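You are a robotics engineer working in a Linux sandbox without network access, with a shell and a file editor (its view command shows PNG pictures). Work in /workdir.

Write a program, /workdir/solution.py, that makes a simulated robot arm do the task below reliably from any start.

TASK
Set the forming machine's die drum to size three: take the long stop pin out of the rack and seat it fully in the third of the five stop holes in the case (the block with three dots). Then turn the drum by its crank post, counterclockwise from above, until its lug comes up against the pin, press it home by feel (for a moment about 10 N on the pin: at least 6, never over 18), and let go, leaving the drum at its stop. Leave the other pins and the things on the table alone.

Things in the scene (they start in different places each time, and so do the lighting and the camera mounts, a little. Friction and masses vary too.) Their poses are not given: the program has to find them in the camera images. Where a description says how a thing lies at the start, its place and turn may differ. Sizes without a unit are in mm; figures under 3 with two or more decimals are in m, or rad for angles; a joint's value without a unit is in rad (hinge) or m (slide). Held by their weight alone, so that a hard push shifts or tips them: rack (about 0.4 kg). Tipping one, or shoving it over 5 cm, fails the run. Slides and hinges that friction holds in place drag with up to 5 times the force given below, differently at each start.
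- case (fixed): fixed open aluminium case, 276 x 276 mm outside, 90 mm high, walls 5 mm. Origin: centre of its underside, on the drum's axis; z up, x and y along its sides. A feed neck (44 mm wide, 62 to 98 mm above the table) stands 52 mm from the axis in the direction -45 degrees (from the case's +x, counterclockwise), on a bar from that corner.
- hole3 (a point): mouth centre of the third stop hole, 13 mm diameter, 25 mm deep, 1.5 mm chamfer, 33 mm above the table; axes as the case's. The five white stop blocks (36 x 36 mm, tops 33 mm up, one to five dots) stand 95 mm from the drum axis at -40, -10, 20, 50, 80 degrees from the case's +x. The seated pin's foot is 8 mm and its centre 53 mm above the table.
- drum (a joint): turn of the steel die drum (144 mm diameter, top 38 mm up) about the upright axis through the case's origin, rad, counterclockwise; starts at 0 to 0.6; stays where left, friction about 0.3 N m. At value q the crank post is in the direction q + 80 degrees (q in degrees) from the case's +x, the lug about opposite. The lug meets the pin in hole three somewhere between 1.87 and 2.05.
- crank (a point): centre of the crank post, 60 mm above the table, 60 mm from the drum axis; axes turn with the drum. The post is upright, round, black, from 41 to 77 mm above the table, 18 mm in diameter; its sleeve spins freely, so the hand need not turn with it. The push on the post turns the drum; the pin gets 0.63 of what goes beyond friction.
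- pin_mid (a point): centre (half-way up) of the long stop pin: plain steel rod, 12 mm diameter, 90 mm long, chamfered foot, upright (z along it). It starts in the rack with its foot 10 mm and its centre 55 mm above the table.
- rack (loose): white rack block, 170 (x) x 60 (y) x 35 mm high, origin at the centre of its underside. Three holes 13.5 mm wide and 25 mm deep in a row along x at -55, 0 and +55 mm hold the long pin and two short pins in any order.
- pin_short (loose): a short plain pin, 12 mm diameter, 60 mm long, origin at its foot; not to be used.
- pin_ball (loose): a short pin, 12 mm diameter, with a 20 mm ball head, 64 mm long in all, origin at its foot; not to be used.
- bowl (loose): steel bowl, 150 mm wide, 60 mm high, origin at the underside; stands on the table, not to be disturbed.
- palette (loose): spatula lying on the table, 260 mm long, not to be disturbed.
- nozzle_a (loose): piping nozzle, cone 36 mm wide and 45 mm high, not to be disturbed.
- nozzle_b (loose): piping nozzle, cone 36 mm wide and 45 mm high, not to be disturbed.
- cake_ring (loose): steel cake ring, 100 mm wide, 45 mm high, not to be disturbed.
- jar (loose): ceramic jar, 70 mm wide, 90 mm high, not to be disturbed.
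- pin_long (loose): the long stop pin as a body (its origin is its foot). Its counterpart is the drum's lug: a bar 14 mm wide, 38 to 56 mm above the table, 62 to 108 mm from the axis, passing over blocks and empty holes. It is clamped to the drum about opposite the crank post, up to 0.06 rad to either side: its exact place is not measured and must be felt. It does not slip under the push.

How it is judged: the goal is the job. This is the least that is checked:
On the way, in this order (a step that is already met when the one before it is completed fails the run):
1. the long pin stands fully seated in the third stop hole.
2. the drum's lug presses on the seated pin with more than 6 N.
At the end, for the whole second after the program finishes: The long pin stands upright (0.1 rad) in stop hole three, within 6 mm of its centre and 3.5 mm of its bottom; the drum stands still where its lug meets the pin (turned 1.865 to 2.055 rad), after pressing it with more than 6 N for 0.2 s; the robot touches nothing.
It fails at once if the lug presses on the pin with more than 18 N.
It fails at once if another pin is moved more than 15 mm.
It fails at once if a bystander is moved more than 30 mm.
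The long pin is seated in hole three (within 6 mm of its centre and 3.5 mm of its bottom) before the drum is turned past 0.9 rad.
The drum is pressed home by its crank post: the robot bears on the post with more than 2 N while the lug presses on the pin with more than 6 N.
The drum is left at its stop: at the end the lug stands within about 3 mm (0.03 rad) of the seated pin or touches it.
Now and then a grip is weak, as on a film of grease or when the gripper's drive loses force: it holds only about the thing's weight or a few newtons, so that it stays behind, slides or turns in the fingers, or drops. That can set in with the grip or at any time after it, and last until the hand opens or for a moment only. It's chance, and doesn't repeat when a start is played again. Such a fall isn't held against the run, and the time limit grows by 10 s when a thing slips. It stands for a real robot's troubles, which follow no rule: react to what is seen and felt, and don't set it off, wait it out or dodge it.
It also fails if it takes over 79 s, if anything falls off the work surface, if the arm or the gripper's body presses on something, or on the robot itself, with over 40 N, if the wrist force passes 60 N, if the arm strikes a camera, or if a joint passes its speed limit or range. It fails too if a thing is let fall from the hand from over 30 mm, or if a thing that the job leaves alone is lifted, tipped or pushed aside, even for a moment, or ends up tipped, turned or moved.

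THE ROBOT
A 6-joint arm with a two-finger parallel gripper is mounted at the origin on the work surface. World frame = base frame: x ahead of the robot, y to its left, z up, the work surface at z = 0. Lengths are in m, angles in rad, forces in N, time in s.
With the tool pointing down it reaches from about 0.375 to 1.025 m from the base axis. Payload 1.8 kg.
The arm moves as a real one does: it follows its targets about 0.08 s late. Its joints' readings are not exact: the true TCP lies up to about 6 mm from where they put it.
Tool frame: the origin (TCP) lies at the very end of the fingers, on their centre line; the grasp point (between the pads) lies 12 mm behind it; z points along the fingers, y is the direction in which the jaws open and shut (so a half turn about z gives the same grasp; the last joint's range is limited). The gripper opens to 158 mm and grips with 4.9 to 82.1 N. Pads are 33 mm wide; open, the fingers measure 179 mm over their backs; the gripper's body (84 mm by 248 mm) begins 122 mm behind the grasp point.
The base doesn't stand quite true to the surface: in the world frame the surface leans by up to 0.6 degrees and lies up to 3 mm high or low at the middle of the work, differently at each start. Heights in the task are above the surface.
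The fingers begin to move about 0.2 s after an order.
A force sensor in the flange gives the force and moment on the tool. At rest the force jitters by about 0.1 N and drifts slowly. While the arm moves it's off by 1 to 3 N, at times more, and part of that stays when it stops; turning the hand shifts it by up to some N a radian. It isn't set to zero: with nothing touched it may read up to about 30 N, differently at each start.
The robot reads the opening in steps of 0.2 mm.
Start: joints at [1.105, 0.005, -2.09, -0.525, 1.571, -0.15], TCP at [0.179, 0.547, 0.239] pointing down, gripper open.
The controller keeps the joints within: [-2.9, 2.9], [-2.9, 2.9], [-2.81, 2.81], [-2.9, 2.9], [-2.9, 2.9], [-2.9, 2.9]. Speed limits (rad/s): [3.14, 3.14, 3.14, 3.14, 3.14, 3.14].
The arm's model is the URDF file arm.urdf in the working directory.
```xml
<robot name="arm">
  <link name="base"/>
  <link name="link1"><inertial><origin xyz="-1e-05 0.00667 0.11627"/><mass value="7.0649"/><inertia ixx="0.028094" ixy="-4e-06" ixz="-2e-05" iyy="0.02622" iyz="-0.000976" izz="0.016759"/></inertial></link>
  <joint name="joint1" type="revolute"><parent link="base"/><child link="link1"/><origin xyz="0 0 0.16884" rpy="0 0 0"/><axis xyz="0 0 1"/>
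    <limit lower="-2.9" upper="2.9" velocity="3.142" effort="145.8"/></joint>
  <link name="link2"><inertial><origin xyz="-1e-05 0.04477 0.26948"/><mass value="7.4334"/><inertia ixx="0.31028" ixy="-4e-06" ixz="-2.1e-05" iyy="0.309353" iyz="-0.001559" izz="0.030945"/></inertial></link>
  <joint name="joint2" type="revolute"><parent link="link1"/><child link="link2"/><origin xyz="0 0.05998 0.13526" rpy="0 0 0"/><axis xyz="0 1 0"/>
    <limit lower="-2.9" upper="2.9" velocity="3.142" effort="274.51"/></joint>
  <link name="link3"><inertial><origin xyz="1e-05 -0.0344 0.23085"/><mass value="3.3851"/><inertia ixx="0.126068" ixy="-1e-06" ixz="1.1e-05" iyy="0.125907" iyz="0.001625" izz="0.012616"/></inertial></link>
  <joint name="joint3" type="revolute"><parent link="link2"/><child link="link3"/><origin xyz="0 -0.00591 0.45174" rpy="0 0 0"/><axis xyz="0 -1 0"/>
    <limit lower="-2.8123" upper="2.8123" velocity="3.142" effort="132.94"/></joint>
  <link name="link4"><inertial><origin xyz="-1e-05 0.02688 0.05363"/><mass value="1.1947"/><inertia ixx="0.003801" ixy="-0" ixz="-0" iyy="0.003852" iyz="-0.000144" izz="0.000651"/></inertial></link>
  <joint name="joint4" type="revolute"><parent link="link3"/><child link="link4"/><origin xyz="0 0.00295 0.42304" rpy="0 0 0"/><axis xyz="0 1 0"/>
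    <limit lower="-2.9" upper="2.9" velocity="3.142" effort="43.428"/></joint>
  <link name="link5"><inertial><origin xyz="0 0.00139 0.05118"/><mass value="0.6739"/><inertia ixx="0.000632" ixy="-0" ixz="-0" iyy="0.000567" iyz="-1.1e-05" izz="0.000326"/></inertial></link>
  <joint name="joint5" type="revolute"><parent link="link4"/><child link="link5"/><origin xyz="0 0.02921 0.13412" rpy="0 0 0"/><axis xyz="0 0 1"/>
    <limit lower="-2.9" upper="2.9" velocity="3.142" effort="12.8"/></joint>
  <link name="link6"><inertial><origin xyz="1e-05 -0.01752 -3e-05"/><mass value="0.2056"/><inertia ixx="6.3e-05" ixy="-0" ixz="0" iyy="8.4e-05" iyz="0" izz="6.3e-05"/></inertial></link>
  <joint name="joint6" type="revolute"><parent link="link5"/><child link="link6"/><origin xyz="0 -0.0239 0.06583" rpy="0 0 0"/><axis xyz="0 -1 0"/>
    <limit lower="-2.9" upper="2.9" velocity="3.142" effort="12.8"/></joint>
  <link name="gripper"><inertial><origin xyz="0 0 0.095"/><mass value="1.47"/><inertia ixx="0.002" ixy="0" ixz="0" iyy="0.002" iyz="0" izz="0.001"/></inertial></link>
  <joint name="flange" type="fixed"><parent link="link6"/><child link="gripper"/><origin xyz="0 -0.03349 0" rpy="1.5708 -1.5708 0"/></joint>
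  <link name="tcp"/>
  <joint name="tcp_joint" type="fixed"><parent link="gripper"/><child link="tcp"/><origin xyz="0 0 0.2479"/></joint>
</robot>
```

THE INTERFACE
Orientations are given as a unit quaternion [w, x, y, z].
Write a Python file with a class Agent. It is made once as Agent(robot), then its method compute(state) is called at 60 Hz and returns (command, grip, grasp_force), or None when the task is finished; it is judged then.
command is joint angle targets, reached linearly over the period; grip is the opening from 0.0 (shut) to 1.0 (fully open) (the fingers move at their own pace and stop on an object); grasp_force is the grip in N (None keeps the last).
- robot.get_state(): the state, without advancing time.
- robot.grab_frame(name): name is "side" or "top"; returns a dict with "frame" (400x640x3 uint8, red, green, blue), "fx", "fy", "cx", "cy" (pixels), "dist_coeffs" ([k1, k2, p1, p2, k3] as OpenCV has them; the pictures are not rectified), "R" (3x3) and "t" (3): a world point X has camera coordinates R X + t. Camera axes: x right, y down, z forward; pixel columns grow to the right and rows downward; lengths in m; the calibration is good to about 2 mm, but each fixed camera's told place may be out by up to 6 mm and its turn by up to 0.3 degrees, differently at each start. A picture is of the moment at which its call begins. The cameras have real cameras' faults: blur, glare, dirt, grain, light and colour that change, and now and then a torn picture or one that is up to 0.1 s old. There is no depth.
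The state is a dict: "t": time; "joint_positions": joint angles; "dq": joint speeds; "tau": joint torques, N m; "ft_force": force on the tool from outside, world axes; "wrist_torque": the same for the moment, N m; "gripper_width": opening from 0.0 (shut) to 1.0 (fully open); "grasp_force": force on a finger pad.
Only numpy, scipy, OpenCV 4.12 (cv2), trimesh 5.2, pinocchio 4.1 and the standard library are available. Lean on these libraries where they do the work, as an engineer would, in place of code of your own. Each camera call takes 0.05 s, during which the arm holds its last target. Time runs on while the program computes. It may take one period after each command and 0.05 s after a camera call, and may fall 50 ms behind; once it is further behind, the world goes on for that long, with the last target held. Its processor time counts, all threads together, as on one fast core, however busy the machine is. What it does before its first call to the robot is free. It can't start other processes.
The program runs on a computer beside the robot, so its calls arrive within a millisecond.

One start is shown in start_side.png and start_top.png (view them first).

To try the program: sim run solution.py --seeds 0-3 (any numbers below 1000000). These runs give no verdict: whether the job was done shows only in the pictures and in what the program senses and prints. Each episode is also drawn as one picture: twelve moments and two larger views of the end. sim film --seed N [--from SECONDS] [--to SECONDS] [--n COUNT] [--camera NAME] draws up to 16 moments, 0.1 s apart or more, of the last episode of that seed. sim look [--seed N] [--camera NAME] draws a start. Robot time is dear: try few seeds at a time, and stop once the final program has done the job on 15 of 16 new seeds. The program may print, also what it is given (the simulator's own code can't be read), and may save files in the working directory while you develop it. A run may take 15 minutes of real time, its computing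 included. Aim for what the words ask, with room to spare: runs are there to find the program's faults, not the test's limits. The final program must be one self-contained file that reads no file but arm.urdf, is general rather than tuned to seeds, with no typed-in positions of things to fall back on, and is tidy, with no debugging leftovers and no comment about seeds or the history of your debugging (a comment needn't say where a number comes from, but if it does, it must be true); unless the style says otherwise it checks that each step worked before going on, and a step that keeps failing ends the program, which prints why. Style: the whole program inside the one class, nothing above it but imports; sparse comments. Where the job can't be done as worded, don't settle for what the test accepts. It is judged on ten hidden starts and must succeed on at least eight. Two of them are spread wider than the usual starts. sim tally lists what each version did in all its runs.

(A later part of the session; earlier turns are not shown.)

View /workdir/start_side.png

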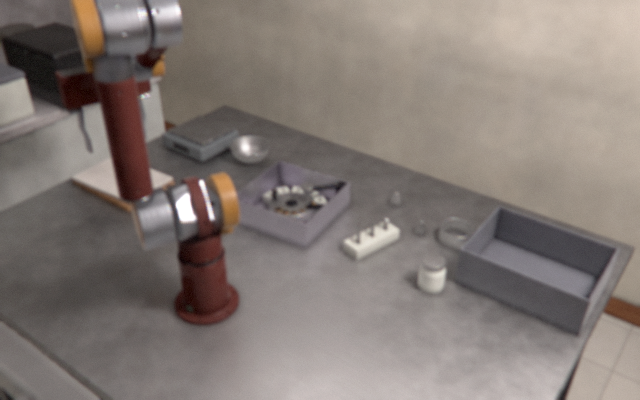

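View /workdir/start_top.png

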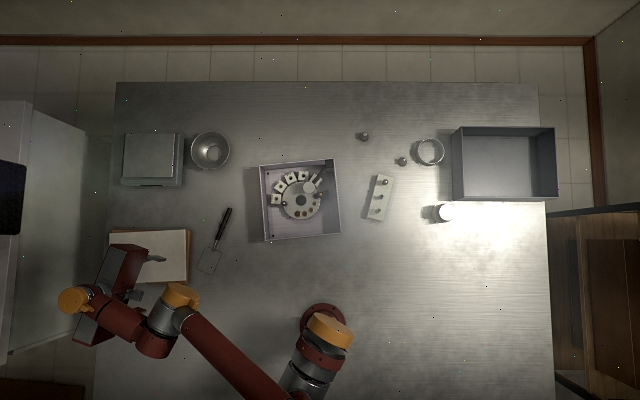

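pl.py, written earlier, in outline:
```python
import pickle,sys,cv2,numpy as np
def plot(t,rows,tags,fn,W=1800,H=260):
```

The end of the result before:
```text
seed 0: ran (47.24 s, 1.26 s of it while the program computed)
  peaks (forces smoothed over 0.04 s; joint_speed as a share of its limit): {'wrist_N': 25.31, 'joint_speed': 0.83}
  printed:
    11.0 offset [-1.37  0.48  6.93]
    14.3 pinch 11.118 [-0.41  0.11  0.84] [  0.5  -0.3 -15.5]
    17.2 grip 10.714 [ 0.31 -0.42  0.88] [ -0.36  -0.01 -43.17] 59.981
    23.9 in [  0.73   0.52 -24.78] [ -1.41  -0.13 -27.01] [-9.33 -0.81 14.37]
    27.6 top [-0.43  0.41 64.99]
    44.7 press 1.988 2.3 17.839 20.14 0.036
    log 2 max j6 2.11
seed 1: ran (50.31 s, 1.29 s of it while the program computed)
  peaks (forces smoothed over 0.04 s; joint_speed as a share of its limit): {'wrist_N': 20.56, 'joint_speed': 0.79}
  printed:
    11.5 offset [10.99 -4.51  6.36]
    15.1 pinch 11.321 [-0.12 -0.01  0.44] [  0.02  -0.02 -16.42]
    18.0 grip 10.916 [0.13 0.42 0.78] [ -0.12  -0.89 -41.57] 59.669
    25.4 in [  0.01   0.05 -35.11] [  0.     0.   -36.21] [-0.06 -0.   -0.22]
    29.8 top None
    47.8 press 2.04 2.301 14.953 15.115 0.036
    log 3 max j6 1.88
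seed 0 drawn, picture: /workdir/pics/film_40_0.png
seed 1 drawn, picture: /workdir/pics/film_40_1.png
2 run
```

```bash
cd /workdir; python pl.py 2 11 48; cp pics/p.png pics/p0.png; python pl.py 3 11 51
```

View /workdir/pics/p0.png

View /workdir/pics/p.png

View /workdir/pics/film_40_1.png

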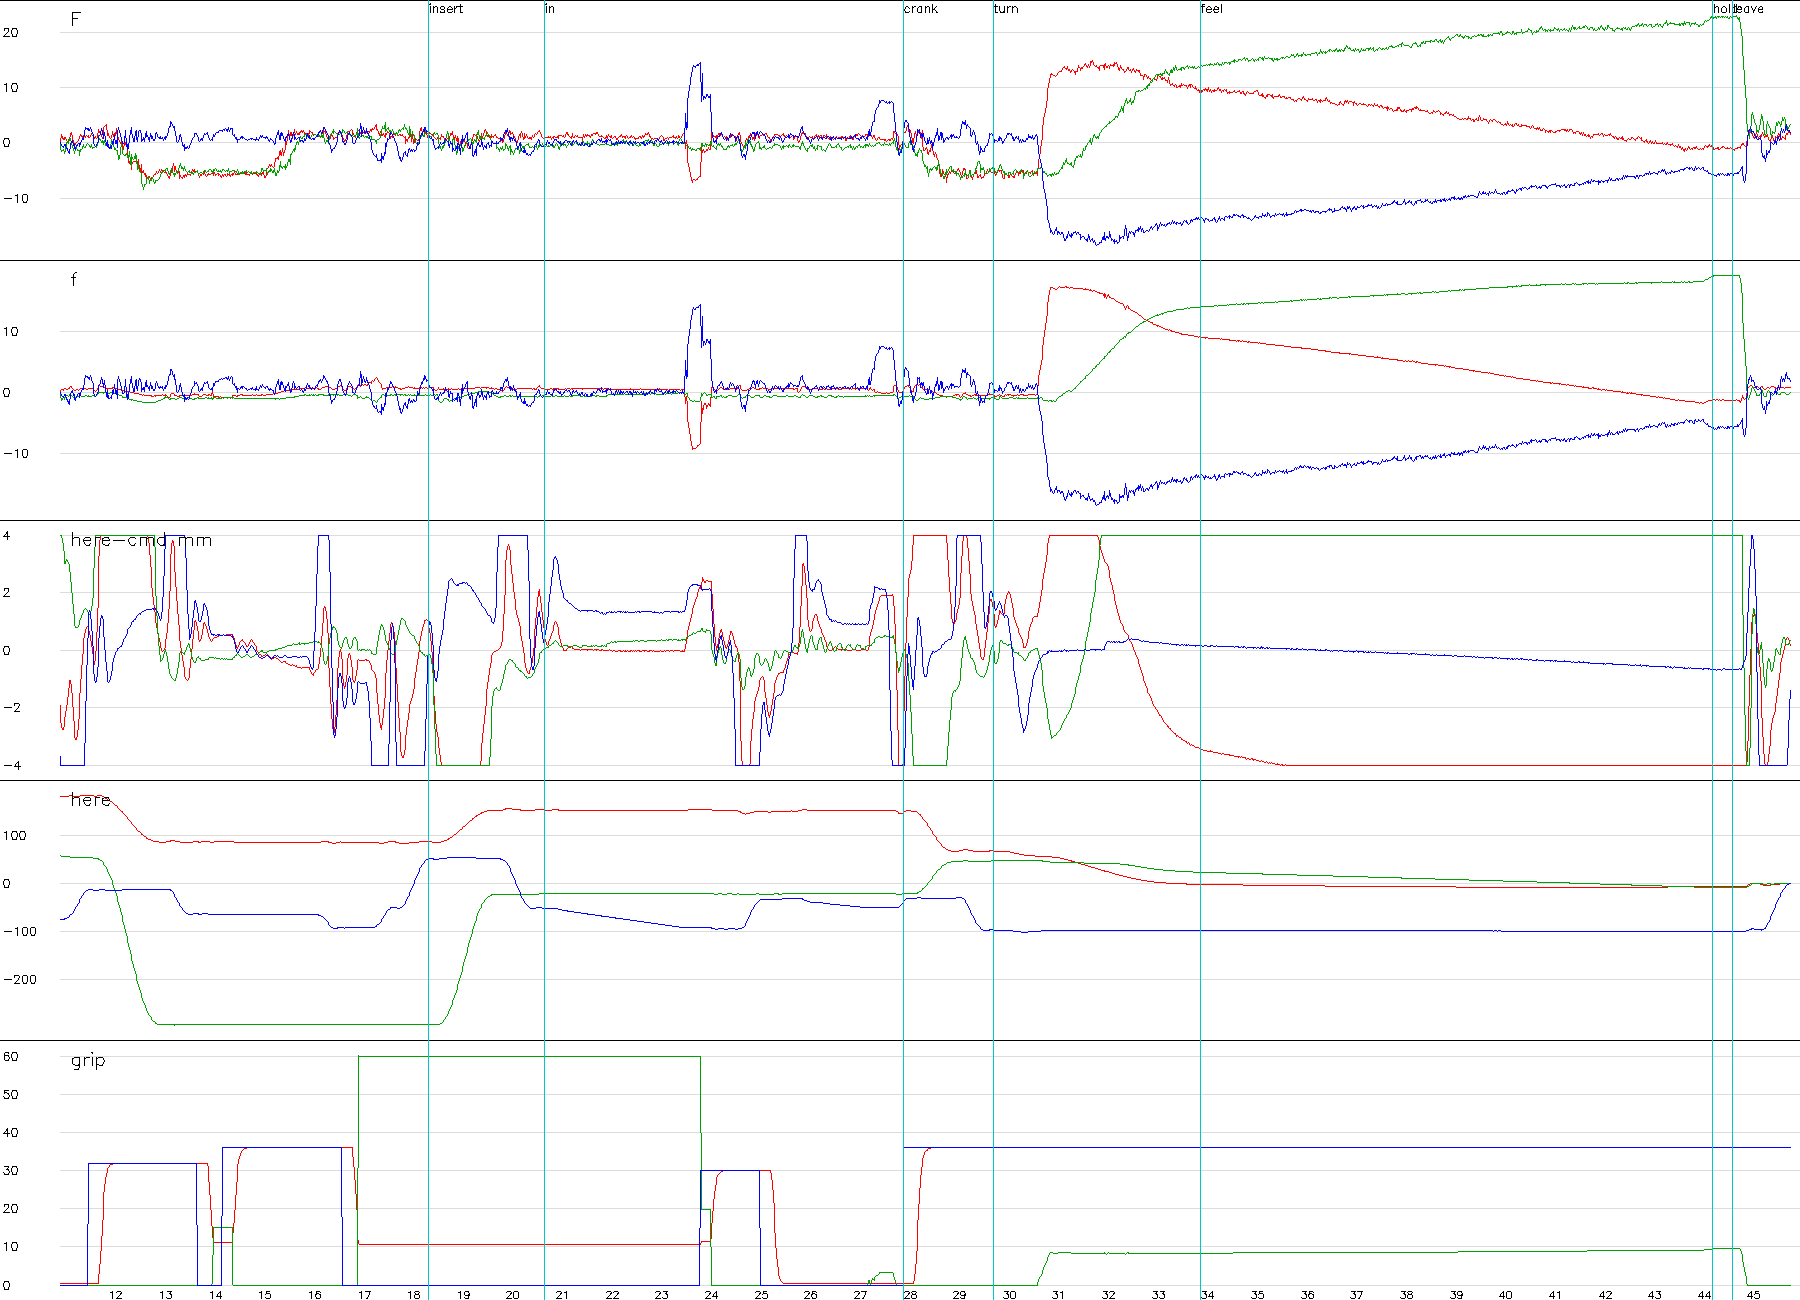

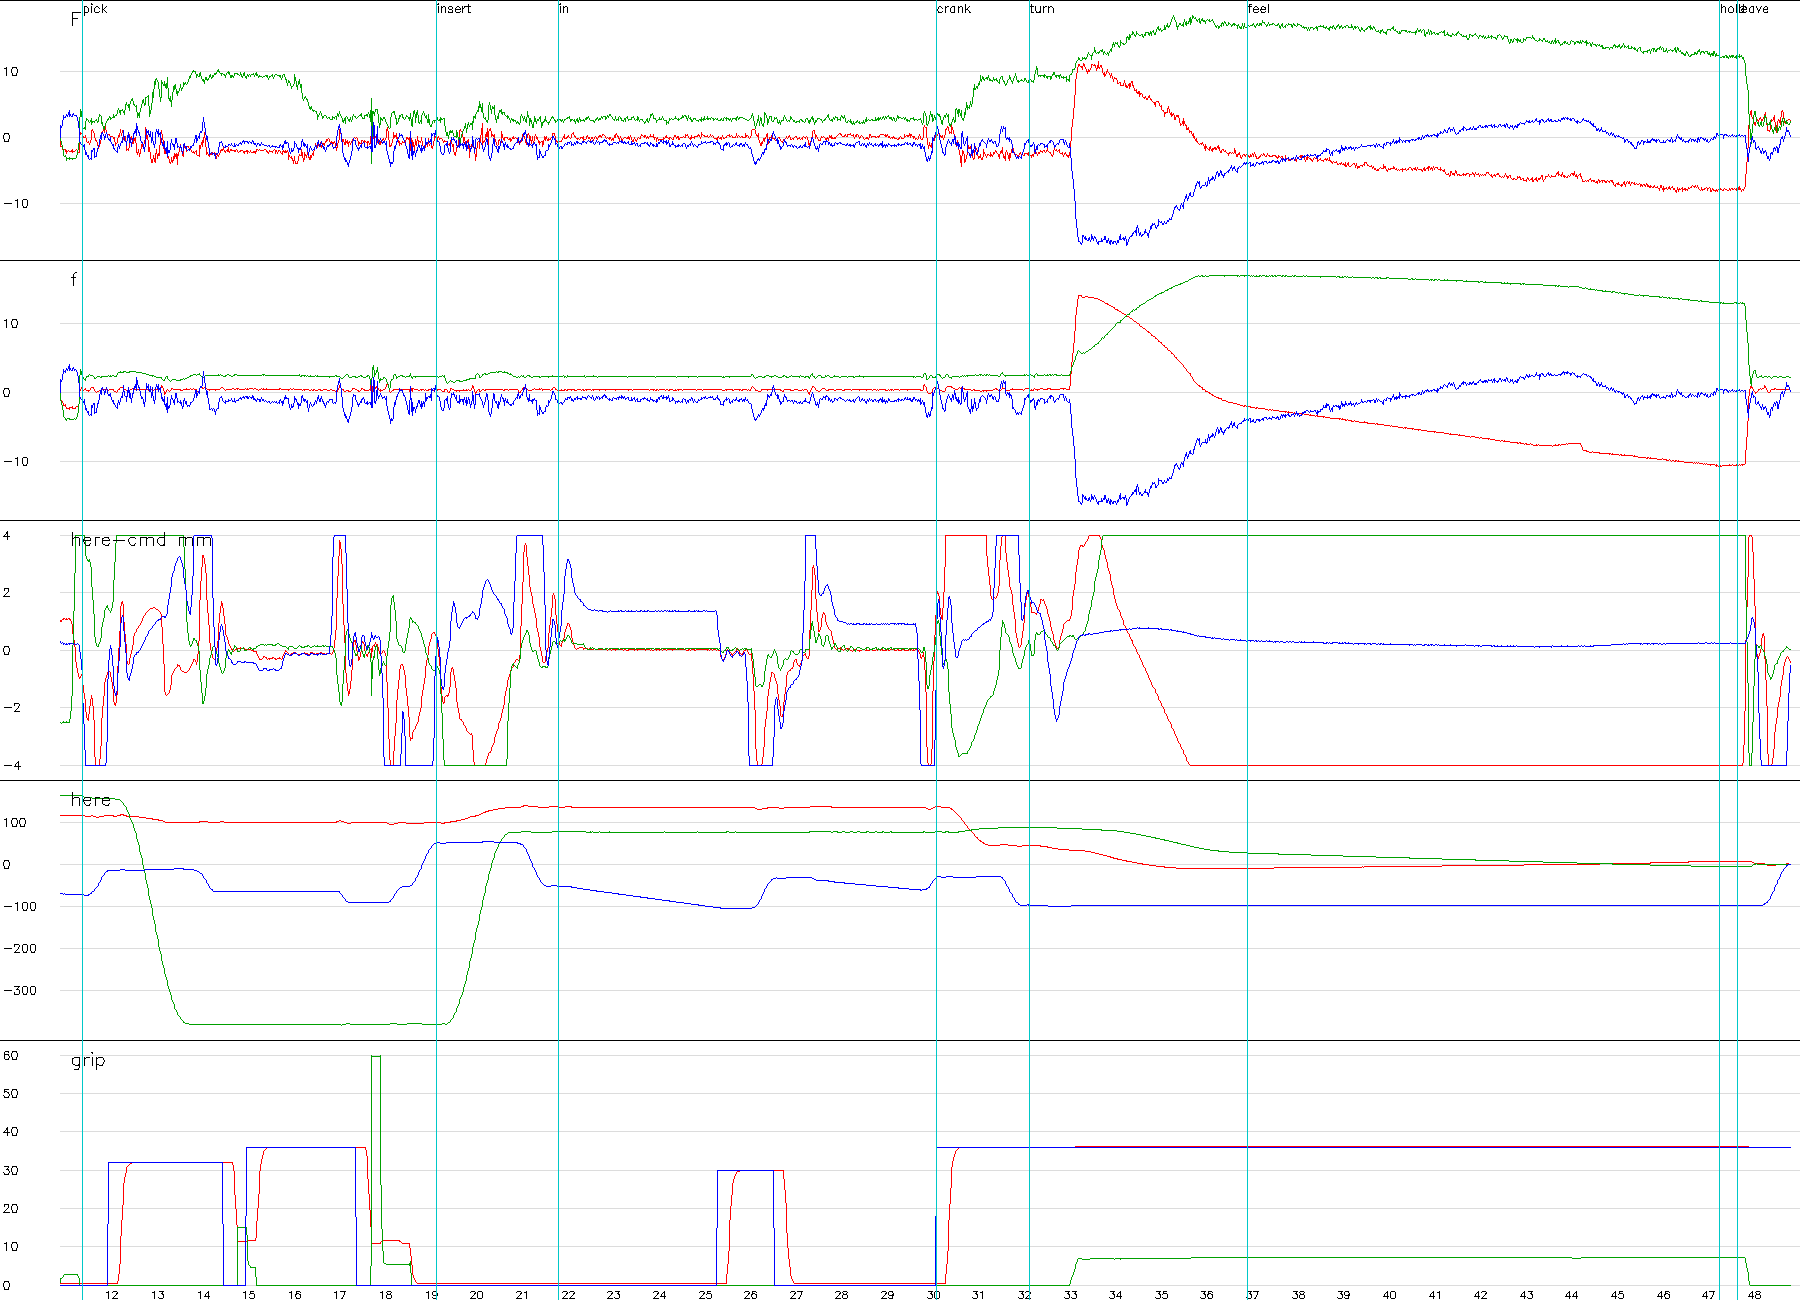

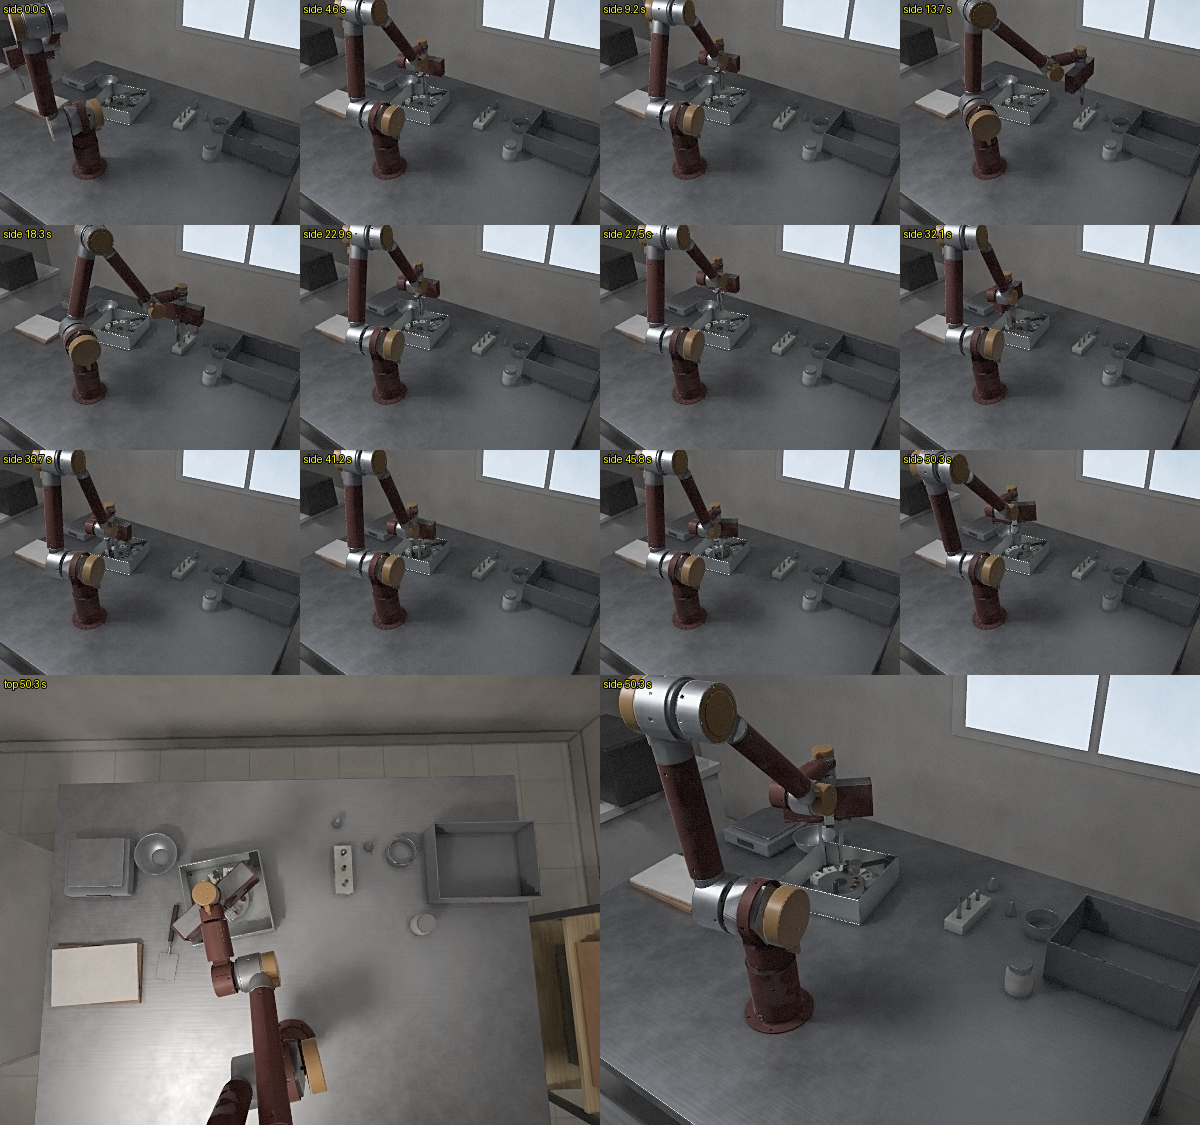

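```bash
cd /workdir; python - <<'E'
from pl import *
np.set_printoptions(precision=2,suppress=True,linewidth=200)
for k,a,b,stp in((2,30,45.3,20),(3,32,48,40)):
  D=load(k)
  i0=np.searchsorted(D['t'],a)
  for i in range(i0,np.searchsorted(D['t'],b),stp):
    print('%.2f'%D['t'][i],(D['here'][i]-D['pos'][i])*1e3,D['f'][i]-D['f'][i0],(D['joint_positions'][i]-D['q'][i])*1e3,D['tau'][i],'%.1f'%D['grasp_force'][i])
D=load(3)
for i in range(np.searchsorted(D['t'],17.6),np.searchsorted(D['t'],18.8),3): print('%.2f %.1f %.1f %.1f'%(D['t'][i],D['here'][i][2]*1e3,D['gripper_width'][i]*158,D['grasp_force'][i]),D['f'][i])
E
```

```text
30.00 [1.23 0.3  1.39] [0. 0. 0.] [ -0.1   -1.19   1.55   0.18   0.13 -23.37] [  8.28 -25.43  11.05  -7.56   0.21   0.31] 0.0
30.33 [ 0.65 -0.14 -1.86] [0.18 0.06 1.28] [-0.54  4.83  3.4   1.6   0.1  23.24] [  8.58 -51.2   10.94  -7.92   0.16  -0.8 ] 0.0
30.67 [ 1.16  0.04 -0.76] [0.14 0.02 1.34] [-0.46  3.23  3.49  1.33  0.09 22.26] [  8.62 -52.04  10.72  -7.9    0.13  -0.79] 0.0
31.00 [ 4.48 -3.07 -0.05] [ 17.84  -0.4  -15.75] [-3.23  4.81  6.05 -1.48 -7.03 22.6 ] [ 12.03 -59.7    7.42  -6.72   0.58  -0.8 ] 8.4
31.33 [ 5.95 -2.21 -0.04] [ 17.89   1.31 -15.92] [-3.66  7.09  9.98 -0.   -4.8  44.89] [ 12.33 -59.05   7.22  -6.79   0.62  -0.89] 8.4
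31.67 [5.1  0.06 0.01] [ 17.61   3.34 -17.27] [-1.1   6.97 10.04  0.35 -2.03 46.59] [  9.5  -58.01   7.34  -6.85   0.59  -0.89] 8.4
32.00 [ 3.44  4.04 -0.01] [ 16.84   6.28 -17.97] [ 3.78  6.84  9.87  0.62  2.58 46.98] [  0.45 -57.18   7.21  -7.04   0.21  -0.81] 8.3
32.33 [1.24 9.85 0.29] [ 15.43   9.23 -17.85] [11.22  6.22  9.6   0.57  8.95 47.08] [-11.13 -55.69   7.13  -7.03  -0.59  -0.72] 8.3
32.67 [-0.02 12.73  0.36] [ 13.89  11.5  -16.74] [14.06  5.64  8.94  0.73 14.31 47.57] [-12.37 -54.39   7.2   -7.21  -1.33  -0.72] 8.4
33.00 [-1.71 13.87  0.27] [ 12.14  13.2  -14.94] [14.65  3.84  5.94  0.28 18.61 31.27] [-13.58 -53.1    7.67  -7.43  -1.85  -0.62] 8.3
33.33 [-2.65 14.34  0.22] [ 10.94  14.22 -14.7 ] [14.59  2.7   4.05 -0.02 21.16 18.26] [-14.36 -52.44   7.84  -7.54  -2.22  -0.58] 8.4
33.67 [-3.16 14.53  0.18] [ 10.16  14.72 -13.91] [14.41  2.05  2.97 -0.14 22.58 10.3 ] [-14.78 -52.12   8.    -7.63  -2.41  -0.56] 8.4
34.00 [-3.44 14.64  0.15] [  9.76  14.93 -13.43] [14.32  1.68  2.36 -0.21 23.4   5.22] [-15.07 -51.84   8.15  -7.65  -2.51  -0.58] 8.4
34.33 [-3.58 14.8   0.12] [  9.42  15.14 -14.07] [14.37  1.59  2.19 -0.15 23.96  4.24] [-15.31 -51.69   8.14  -7.69  -2.53  -0.56] 8.4
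34.67 [-3.71 15.02  0.09] [  9.17  15.43 -12.8 ] [14.53  1.55  2.07 -0.08 24.47  4.23] [-15.44 -51.53   8.22  -7.77  -2.68  -0.59] 8.4
35.00 [-3.79 15.22  0.1 ] [  8.83  15.55 -13.66] [14.68  1.45  2.    0.03 24.96  4.23] [-15.6  -51.4    8.27  -7.79  -2.69  -0.6 ] 8.4
35.33 [-3.9  15.41  0.06] [  8.53  15.72 -13.06] [14.8   1.44  1.92  0.11 25.44  4.23] [-15.72 -51.25   8.35  -7.87  -2.78  -0.56] 8.4
35.67 [-4.   15.62  0.05] [  8.25  15.91 -12.67] [14.98  1.37  1.84  0.23 25.91  4.26] [-15.91 -51.07   8.45  -7.89  -2.86  -0.55] 8.4
36.00 [-4.13 15.83  0.02] [  7.91  16.14 -11.91] [15.13  1.3   1.7   0.31 26.44  4.25] [-16.11 -50.98   8.5   -7.88  -2.87  -0.54] 8.4
36.33 [-4.22 16.01 -0.  ] [  7.6   16.27 -12.22] [15.23  1.25  1.62  0.39 26.94  4.24] [-16.26 -50.84   8.6   -7.94  -2.97  -0.56] 8.5
36.67 [-4.33 16.23 -0.01] [  7.2   16.48 -12.34] [15.41  1.18  1.54  0.5  27.41  4.26] [-16.39 -50.67   8.64  -7.98  -3.03  -0.55] 8.5
37.00 [-4.44 16.42 -0.04] [  6.88  16.67 -11.47] [15.55  1.12  1.43  0.59 27.9   4.26] [-16.57 -50.54   8.72  -8.06  -3.1   -0.56] 8.5
37.33 [-4.57 16.62 -0.08] [  6.56  16.76 -11.31] [15.69  1.07  1.29  0.69 28.4   4.27] [-16.74 -50.39   8.83  -8.07  -3.14  -0.57] 8.5
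37.67 [-4.66 16.79 -0.09] [  6.2   16.88 -11.06] [15.79  0.99  1.18  0.77 28.84  4.26] [-16.89 -50.22   8.93  -8.06  -3.19  -0.56] 8.5
38.00 [-4.76 16.97 -0.11] [  5.92  17.08 -11.  ] [15.92  0.93  1.09  0.87 29.28  4.26] [-17.   -50.08   9.05  -8.12  -3.22  -0.58] 8.6
38.33 [-4.86 17.16 -0.12] [  5.61  17.24 -10.91] [16.06  0.84  0.98  0.99 29.73  4.27] [-17.13 -49.92   9.11  -8.19  -3.29  -0.57] 8.6
38.67 [-4.95 17.34 -0.17] [  5.21  17.47 -10.77] [16.18  0.84  0.89  1.04 30.18  4.27] [-17.31 -49.84   9.19  -8.23  -3.35  -0.53] 8.6
39.00 [-5.06 17.54 -0.19] [  4.74  17.63 -10.01] [16.3   0.75  0.79  1.21 30.7   4.24] [-17.51 -49.65   9.32  -8.26  -3.47  -0.52] 8.6
39.33 [-5.22 17.75 -0.22] [ 4.39 17.84 -9.45] [16.49  0.66  0.61  1.29 31.18  4.26] [-17.62 -49.47   9.4   -8.28  -3.51  -0.51] 8.7
39.67 [-5.34 17.97 -0.26] [ 3.92 18.03 -9.1 ] [16.63  0.61  0.49  1.42 31.69  4.24] [-17.8  -49.27   9.49  -8.35  -3.59  -0.57] 8.7
40.00 [-5.44 18.19 -0.28] [ 3.5  18.21 -8.97] [16.78  0.53  0.38  1.51 32.23  4.22] [-18.   -49.12   9.67  -8.32  -3.68  -0.6 ] 8.8
40.33 [-5.59 18.41 -0.32] [ 3.02 18.33 -8.96] [16.92  0.47  0.23  1.63 32.79  4.2 ] [-18.17 -48.93   9.73  -8.45  -3.72  -0.55] 8.8
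40.67 [-5.7  18.61 -0.34] [ 2.59 18.56 -8.05] [17.07  0.37  0.1   1.78 33.27  4.21] [-18.31 -48.8    9.91  -8.45  -3.78  -0.52] 8.9
41.00 [-5.8  18.73 -0.38] [ 2.19 18.67 -7.82] [17.17  0.32 -0.03  1.85 33.53  4.23] [-18.39 -48.65  10.01  -8.5   -3.87  -0.51] 8.9
41.33 [-5.84 18.86 -0.38] [ 1.9  18.73 -7.4 ] [17.26  0.24 -0.1   1.94 33.82  4.25] [-18.51 -48.53  10.09  -8.57  -3.83  -0.53] 8.9
41.67 [-5.94 18.96 -0.43] [ 1.58 18.77 -7.43] [17.34  0.18 -0.23  2.06 34.05  4.28] [-18.58 -48.35  10.17  -8.58  -3.93  -0.55] 8.9
42.00 [-6.03 19.05 -0.47] [ 1.25 18.8  -6.65] [17.38  0.13 -0.38  2.15 34.31  4.33] [-18.64 -48.26  10.27  -8.64  -3.92  -0.56] 8.9
42.33 [-6.09 19.14 -0.49] [ 0.79 18.89 -6.71] [17.44  0.06 -0.49  2.22 34.55  4.33] [-18.75 -48.12  10.37  -8.67  -3.94  -0.58] 8.9
42.67 [-6.19 19.22 -0.54] [ 0.44 18.93 -5.91] [17.5  -0.01 -0.65  2.35 34.76  4.35] [-18.81 -47.95  10.5   -8.67  -4.    -0.55] 9.0
43.00 [-6.25 19.32 -0.55] [ 0.07 18.96 -5.38] [17.59 -0.08 -0.73  2.46 34.95  4.4 ] [-18.88 -47.84  10.62  -8.73  -3.99  -0.57] 9.0
43.33 [-6.31 19.39 -0.56] [-0.28 19.01 -4.76] [17.63 -0.18 -0.86  2.54 35.12  4.42] [-18.89 -47.66  10.71  -8.8   -4.04  -0.57] 9.0
43.67 [-6.38 19.47 -0.61] [-0.74 19.01 -4.74] [17.7  -0.22 -0.97  2.65 35.3   4.44] [-19.   -47.54  10.83  -8.82  -4.05  -0.57] 9.0
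44.00 [-6.47 19.64 -0.63] [-1.02 19.17 -4.61] [17.78 -0.28 -1.1   2.72 35.72  4.44] [-19.16 -47.46  10.89  -8.91  -4.15  -0.58] 9.1
44.33 [-6.52 20.04 -0.67] [-0.54 20.1  -5.71] [17.7  -0.19 -1.11  2.72 37.19  1.29] [-19.36 -47.7   10.83  -8.85  -4.3   -0.51] 9.5
44.67 [-6.51 20.02 -0.68] [-0.65 20.2  -5.4 ] [17.5  -0.18 -1.11  2.73 37.46 -1.62] [-19.47 -47.63  10.86  -8.83  -4.37  -0.56] 9.6
45.00 [-4.94 -5.12  0.25] [-0.04  2.14 -1.84] [-11.87 -10.65 -16.65  -5.73   7.79 -20.28] [  7.31 -19.12  25.95  -4.67  -1.17   0.71] 0.7
32.00 [ 0.32 -0.54  6.64] [0. 0. 0.] [ -1.26 -17.38   3.6   22.11   0.25  -0.24] [  8.71 -31.16  12.19  -8.15   0.4    0.7 ] 0.0
32.67 [ 1.31  0.46 -0.3 ] [ 0.11 -0.04  1.76] [-0.17  2.68  3.74  1.58  0.23 23.66] [  8.73 -33.32   9.37  -7.96   0.17  -0.77] 0.0
33.33 [3.26 0.4  0.37] [ 13.64   3.55 -12.4 ] [-0.55  3.76  5.73 -0.68 -1.46 22.75] [  8.36 -50.06   6.15  -7.05   0.05  -0.81] 6.9
34.00 [2.81 5.39 0.65] [ 12.39   6.21 -12.48] [ 6.43  5.79  9.77  0.56  2.39 47.09] [ -5.44 -48.69   5.74  -7.06   0.02  -0.83] 6.8
34.67 [-0.18 10.76  0.77] [  9.45   9.96 -11.94] [13.72  4.81  8.73  0.74 10.77 48.42] [-11.47 -46.4    5.84  -7.34  -0.94  -0.75] 6.8
35.33 [-2.48 13.97  0.69] [ 5.69 12.48 -9.46] [17.13  3.27  6.46  0.96 18.62 49.79] [-13.68 -43.89   6.43  -7.65  -1.92  -0.75] 6.9
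36.00 [-4.7  15.77  0.48] [ 0.5  14.28 -4.32] [18.04  0.79  2.53  0.93 25.59 36.95] [-15.42 -41.26   7.66  -7.97  -2.86  -0.73] 7.1
36.67 [-5.11 15.04  0.35] [-1.86 14.44 -1.63] [15.86 -0.51  0.46  0.86 27.13 12.77] [-15.88 -40.34   8.2   -8.17  -3.04  -0.63] 7.2
37.33 [-5.13 14.79  0.31] [-2.71 14.38 -1.15] [15.12 -0.8   0.03  0.96 27.5   5.15] [-15.97 -40.04   8.42  -8.24  -3.1   -0.66] 7.2
38.00 [-5.22 14.84  0.26] [-3.26 14.31 -0.42] [15.19 -0.89 -0.18  1.06 27.62  5.17] [-16.03 -39.77   8.6   -8.26  -3.13  -0.6 ] 7.2
38.67 [-5.28 14.9   0.26] [-3.84 14.27  0.47] [15.23 -1.05 -0.39  1.09 27.76  5.21] [-16.12 -39.5    8.74  -8.32  -3.14  -0.65] 7.2
39.33 [-5.32 14.93  0.21] [-4.44 14.19  1.27] [15.26 -1.11 -0.53  1.18 27.81  5.25] [-16.13 -39.34   8.92  -8.31  -3.09  -0.68] 7.2
40.00 [-5.41 14.92  0.19] [-5.06 14.02  1.4 ] [15.26 -1.29 -0.84  1.18 27.83  5.34] [-16.16 -38.85   9.23  -8.29  -3.1   -0.67] 7.2
40.67 [-5.54 14.9   0.19] [-5.61 13.91  2.37] [15.27 -1.64 -1.34  1.05 27.81  5.35] [-16.19 -37.77  10.06  -8.23  -3.09  -0.69] 7.2
41.33 [-5.84 14.82  0.14] [-6.22 13.69  3.66] [15.26 -2.09 -2.15  0.84 27.74  5.38] [-16.18 -36.04  11.38  -8.05  -3.16  -0.68] 7.2
42.00 [-6.2  14.72  0.15] [-6.8  13.49  4.48] [15.23 -2.77 -3.2   0.48 27.66  5.42] [-16.14 -33.65  13.24  -7.81  -3.07  -0.72] 7.2
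42.67 [-6.68 14.59  0.14] [-7.43 13.33  4.75] [15.23 -3.59 -4.5   0.07 27.5   5.41] [-16.15 -30.57  15.58  -7.53  -3.1   -0.7 ] 7.2
43.33 [-7.27 14.42  0.1 ] [-8.01 13.11  5.24] [15.17 -4.52 -6.08 -0.45 27.34  5.43] [-16.07 -26.98  18.42  -7.18  -3.12  -0.7 ] 7.2
44.00 [-7.86 14.16  0.12] [-7.9  12.84  5.71] [15.06 -5.63 -7.81 -1.15 26.97  5.49] [-15.98 -22.72  21.74  -6.76  -3.11  -0.67] 7.1
44.67 [-8.45 13.97  0.14] [-9.08 12.3   4.49] [15.05 -6.76 -9.29 -1.3  26.63  5.39] [-16.   -17.89  23.44  -6.27  -3.1   -0.71] 7.2
45.33 [-8.91 13.68  0.2 ] [-9.49 11.75  2.2 ] [ 14.99  -7.85 -10.57  -1.41  25.97   5.4 ] [-15.84 -12.49  24.81  -5.74  -3.1   -0.66] 7.2
46.00 [-8.87 13.53  0.21] [-9.95 11.36  2.5 ] [ 14.88  -7.89 -11.01  -2.18  25.48   5.43] [-15.84 -13.12  25.22  -5.21  -3.1   -0.69] 7.2
46.67 [-8.77 13.4   0.23] [-10.47  10.95   2.2 ] [ 14.78  -7.86 -11.38  -3.03  25.04   5.51] [-15.71 -13.31  25.56  -4.52  -3.1   -0.72] 7.2
47.33 [-8.74 13.25  0.22] [-11.01  10.53   3.43] [ 14.66  -7.91 -11.61  -3.29  24.59   5.54] [-15.63 -13.2   25.69  -4.4   -3.1   -0.69] 7.2
17.60 59.4 36.0 0.0 [-0.37 -0.33 -3.25]
17.65 59.8 36.0 0.0 [-0.12 -0.51 -2.94]
17.70 59.7 36.0 0.0 [-0.34 -0.6  -3.4 ]
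17.75 59.3 32.5 0.0 [-0.4  -0.32 -3.36]
17.80 59.5 21.8 0.0 [-0.27 -0.38 -3.38]
17.85 60.0 10.9 59.9 [-2.47 -1.86 -0.31]
17.90 59.7 10.9 59.7 [ 0.23 -0.03 -0.46]
17.95 59.8 10.9 59.7 [ 0.2   0.08 -2.83]
18.00 59.8 10.9 59.7 [-0.07 -0.31 -2.85]
18.05 59.7 11.1 33.6 [-0.24 -0.78 -2.32]
18.10 59.8 11.5 7.4 [-0.25 -0.69 -2.76]
18.15 59.7 11.7 5.5 [-0.13 -0.74 -3.04]
18.20 59.8 11.7 5.3 [ 0.6  -1.35 -4.53]
18.25 62.0 11.7 5.3 [-0.72 -2.03 -5.86]
18.30 68.0 11.7 5.2 [-0.43 -0.95 -5.99]
18.35 76.7 11.7 5.3 [-0.17 -0.23 -3.4 ]
18.40 85.2 11.5 5.2 [-0.21 -0.67 -3.01]
18.45 91.9 11.5 5.2 [-0.28 -0.42 -1.88]
18.50 96.1 11.1 5.2 [-0.27 -0.23 -1.59]
18.55 97.7 10.7 5.3 [-0.21 -0.52 -2.36]
18.60 97.8 10.7 5.2 [-0.3  -0.62 -2.99]
18.65 97.8 10.7 5.2 [-0.24 -0.46 -4.85]
18.70 99.3 8.9 6.2 [-0.99  0.01 -1.12]
18.75 104.5 3.2 0.0 [-0.12 -0.67 -3.39]
```

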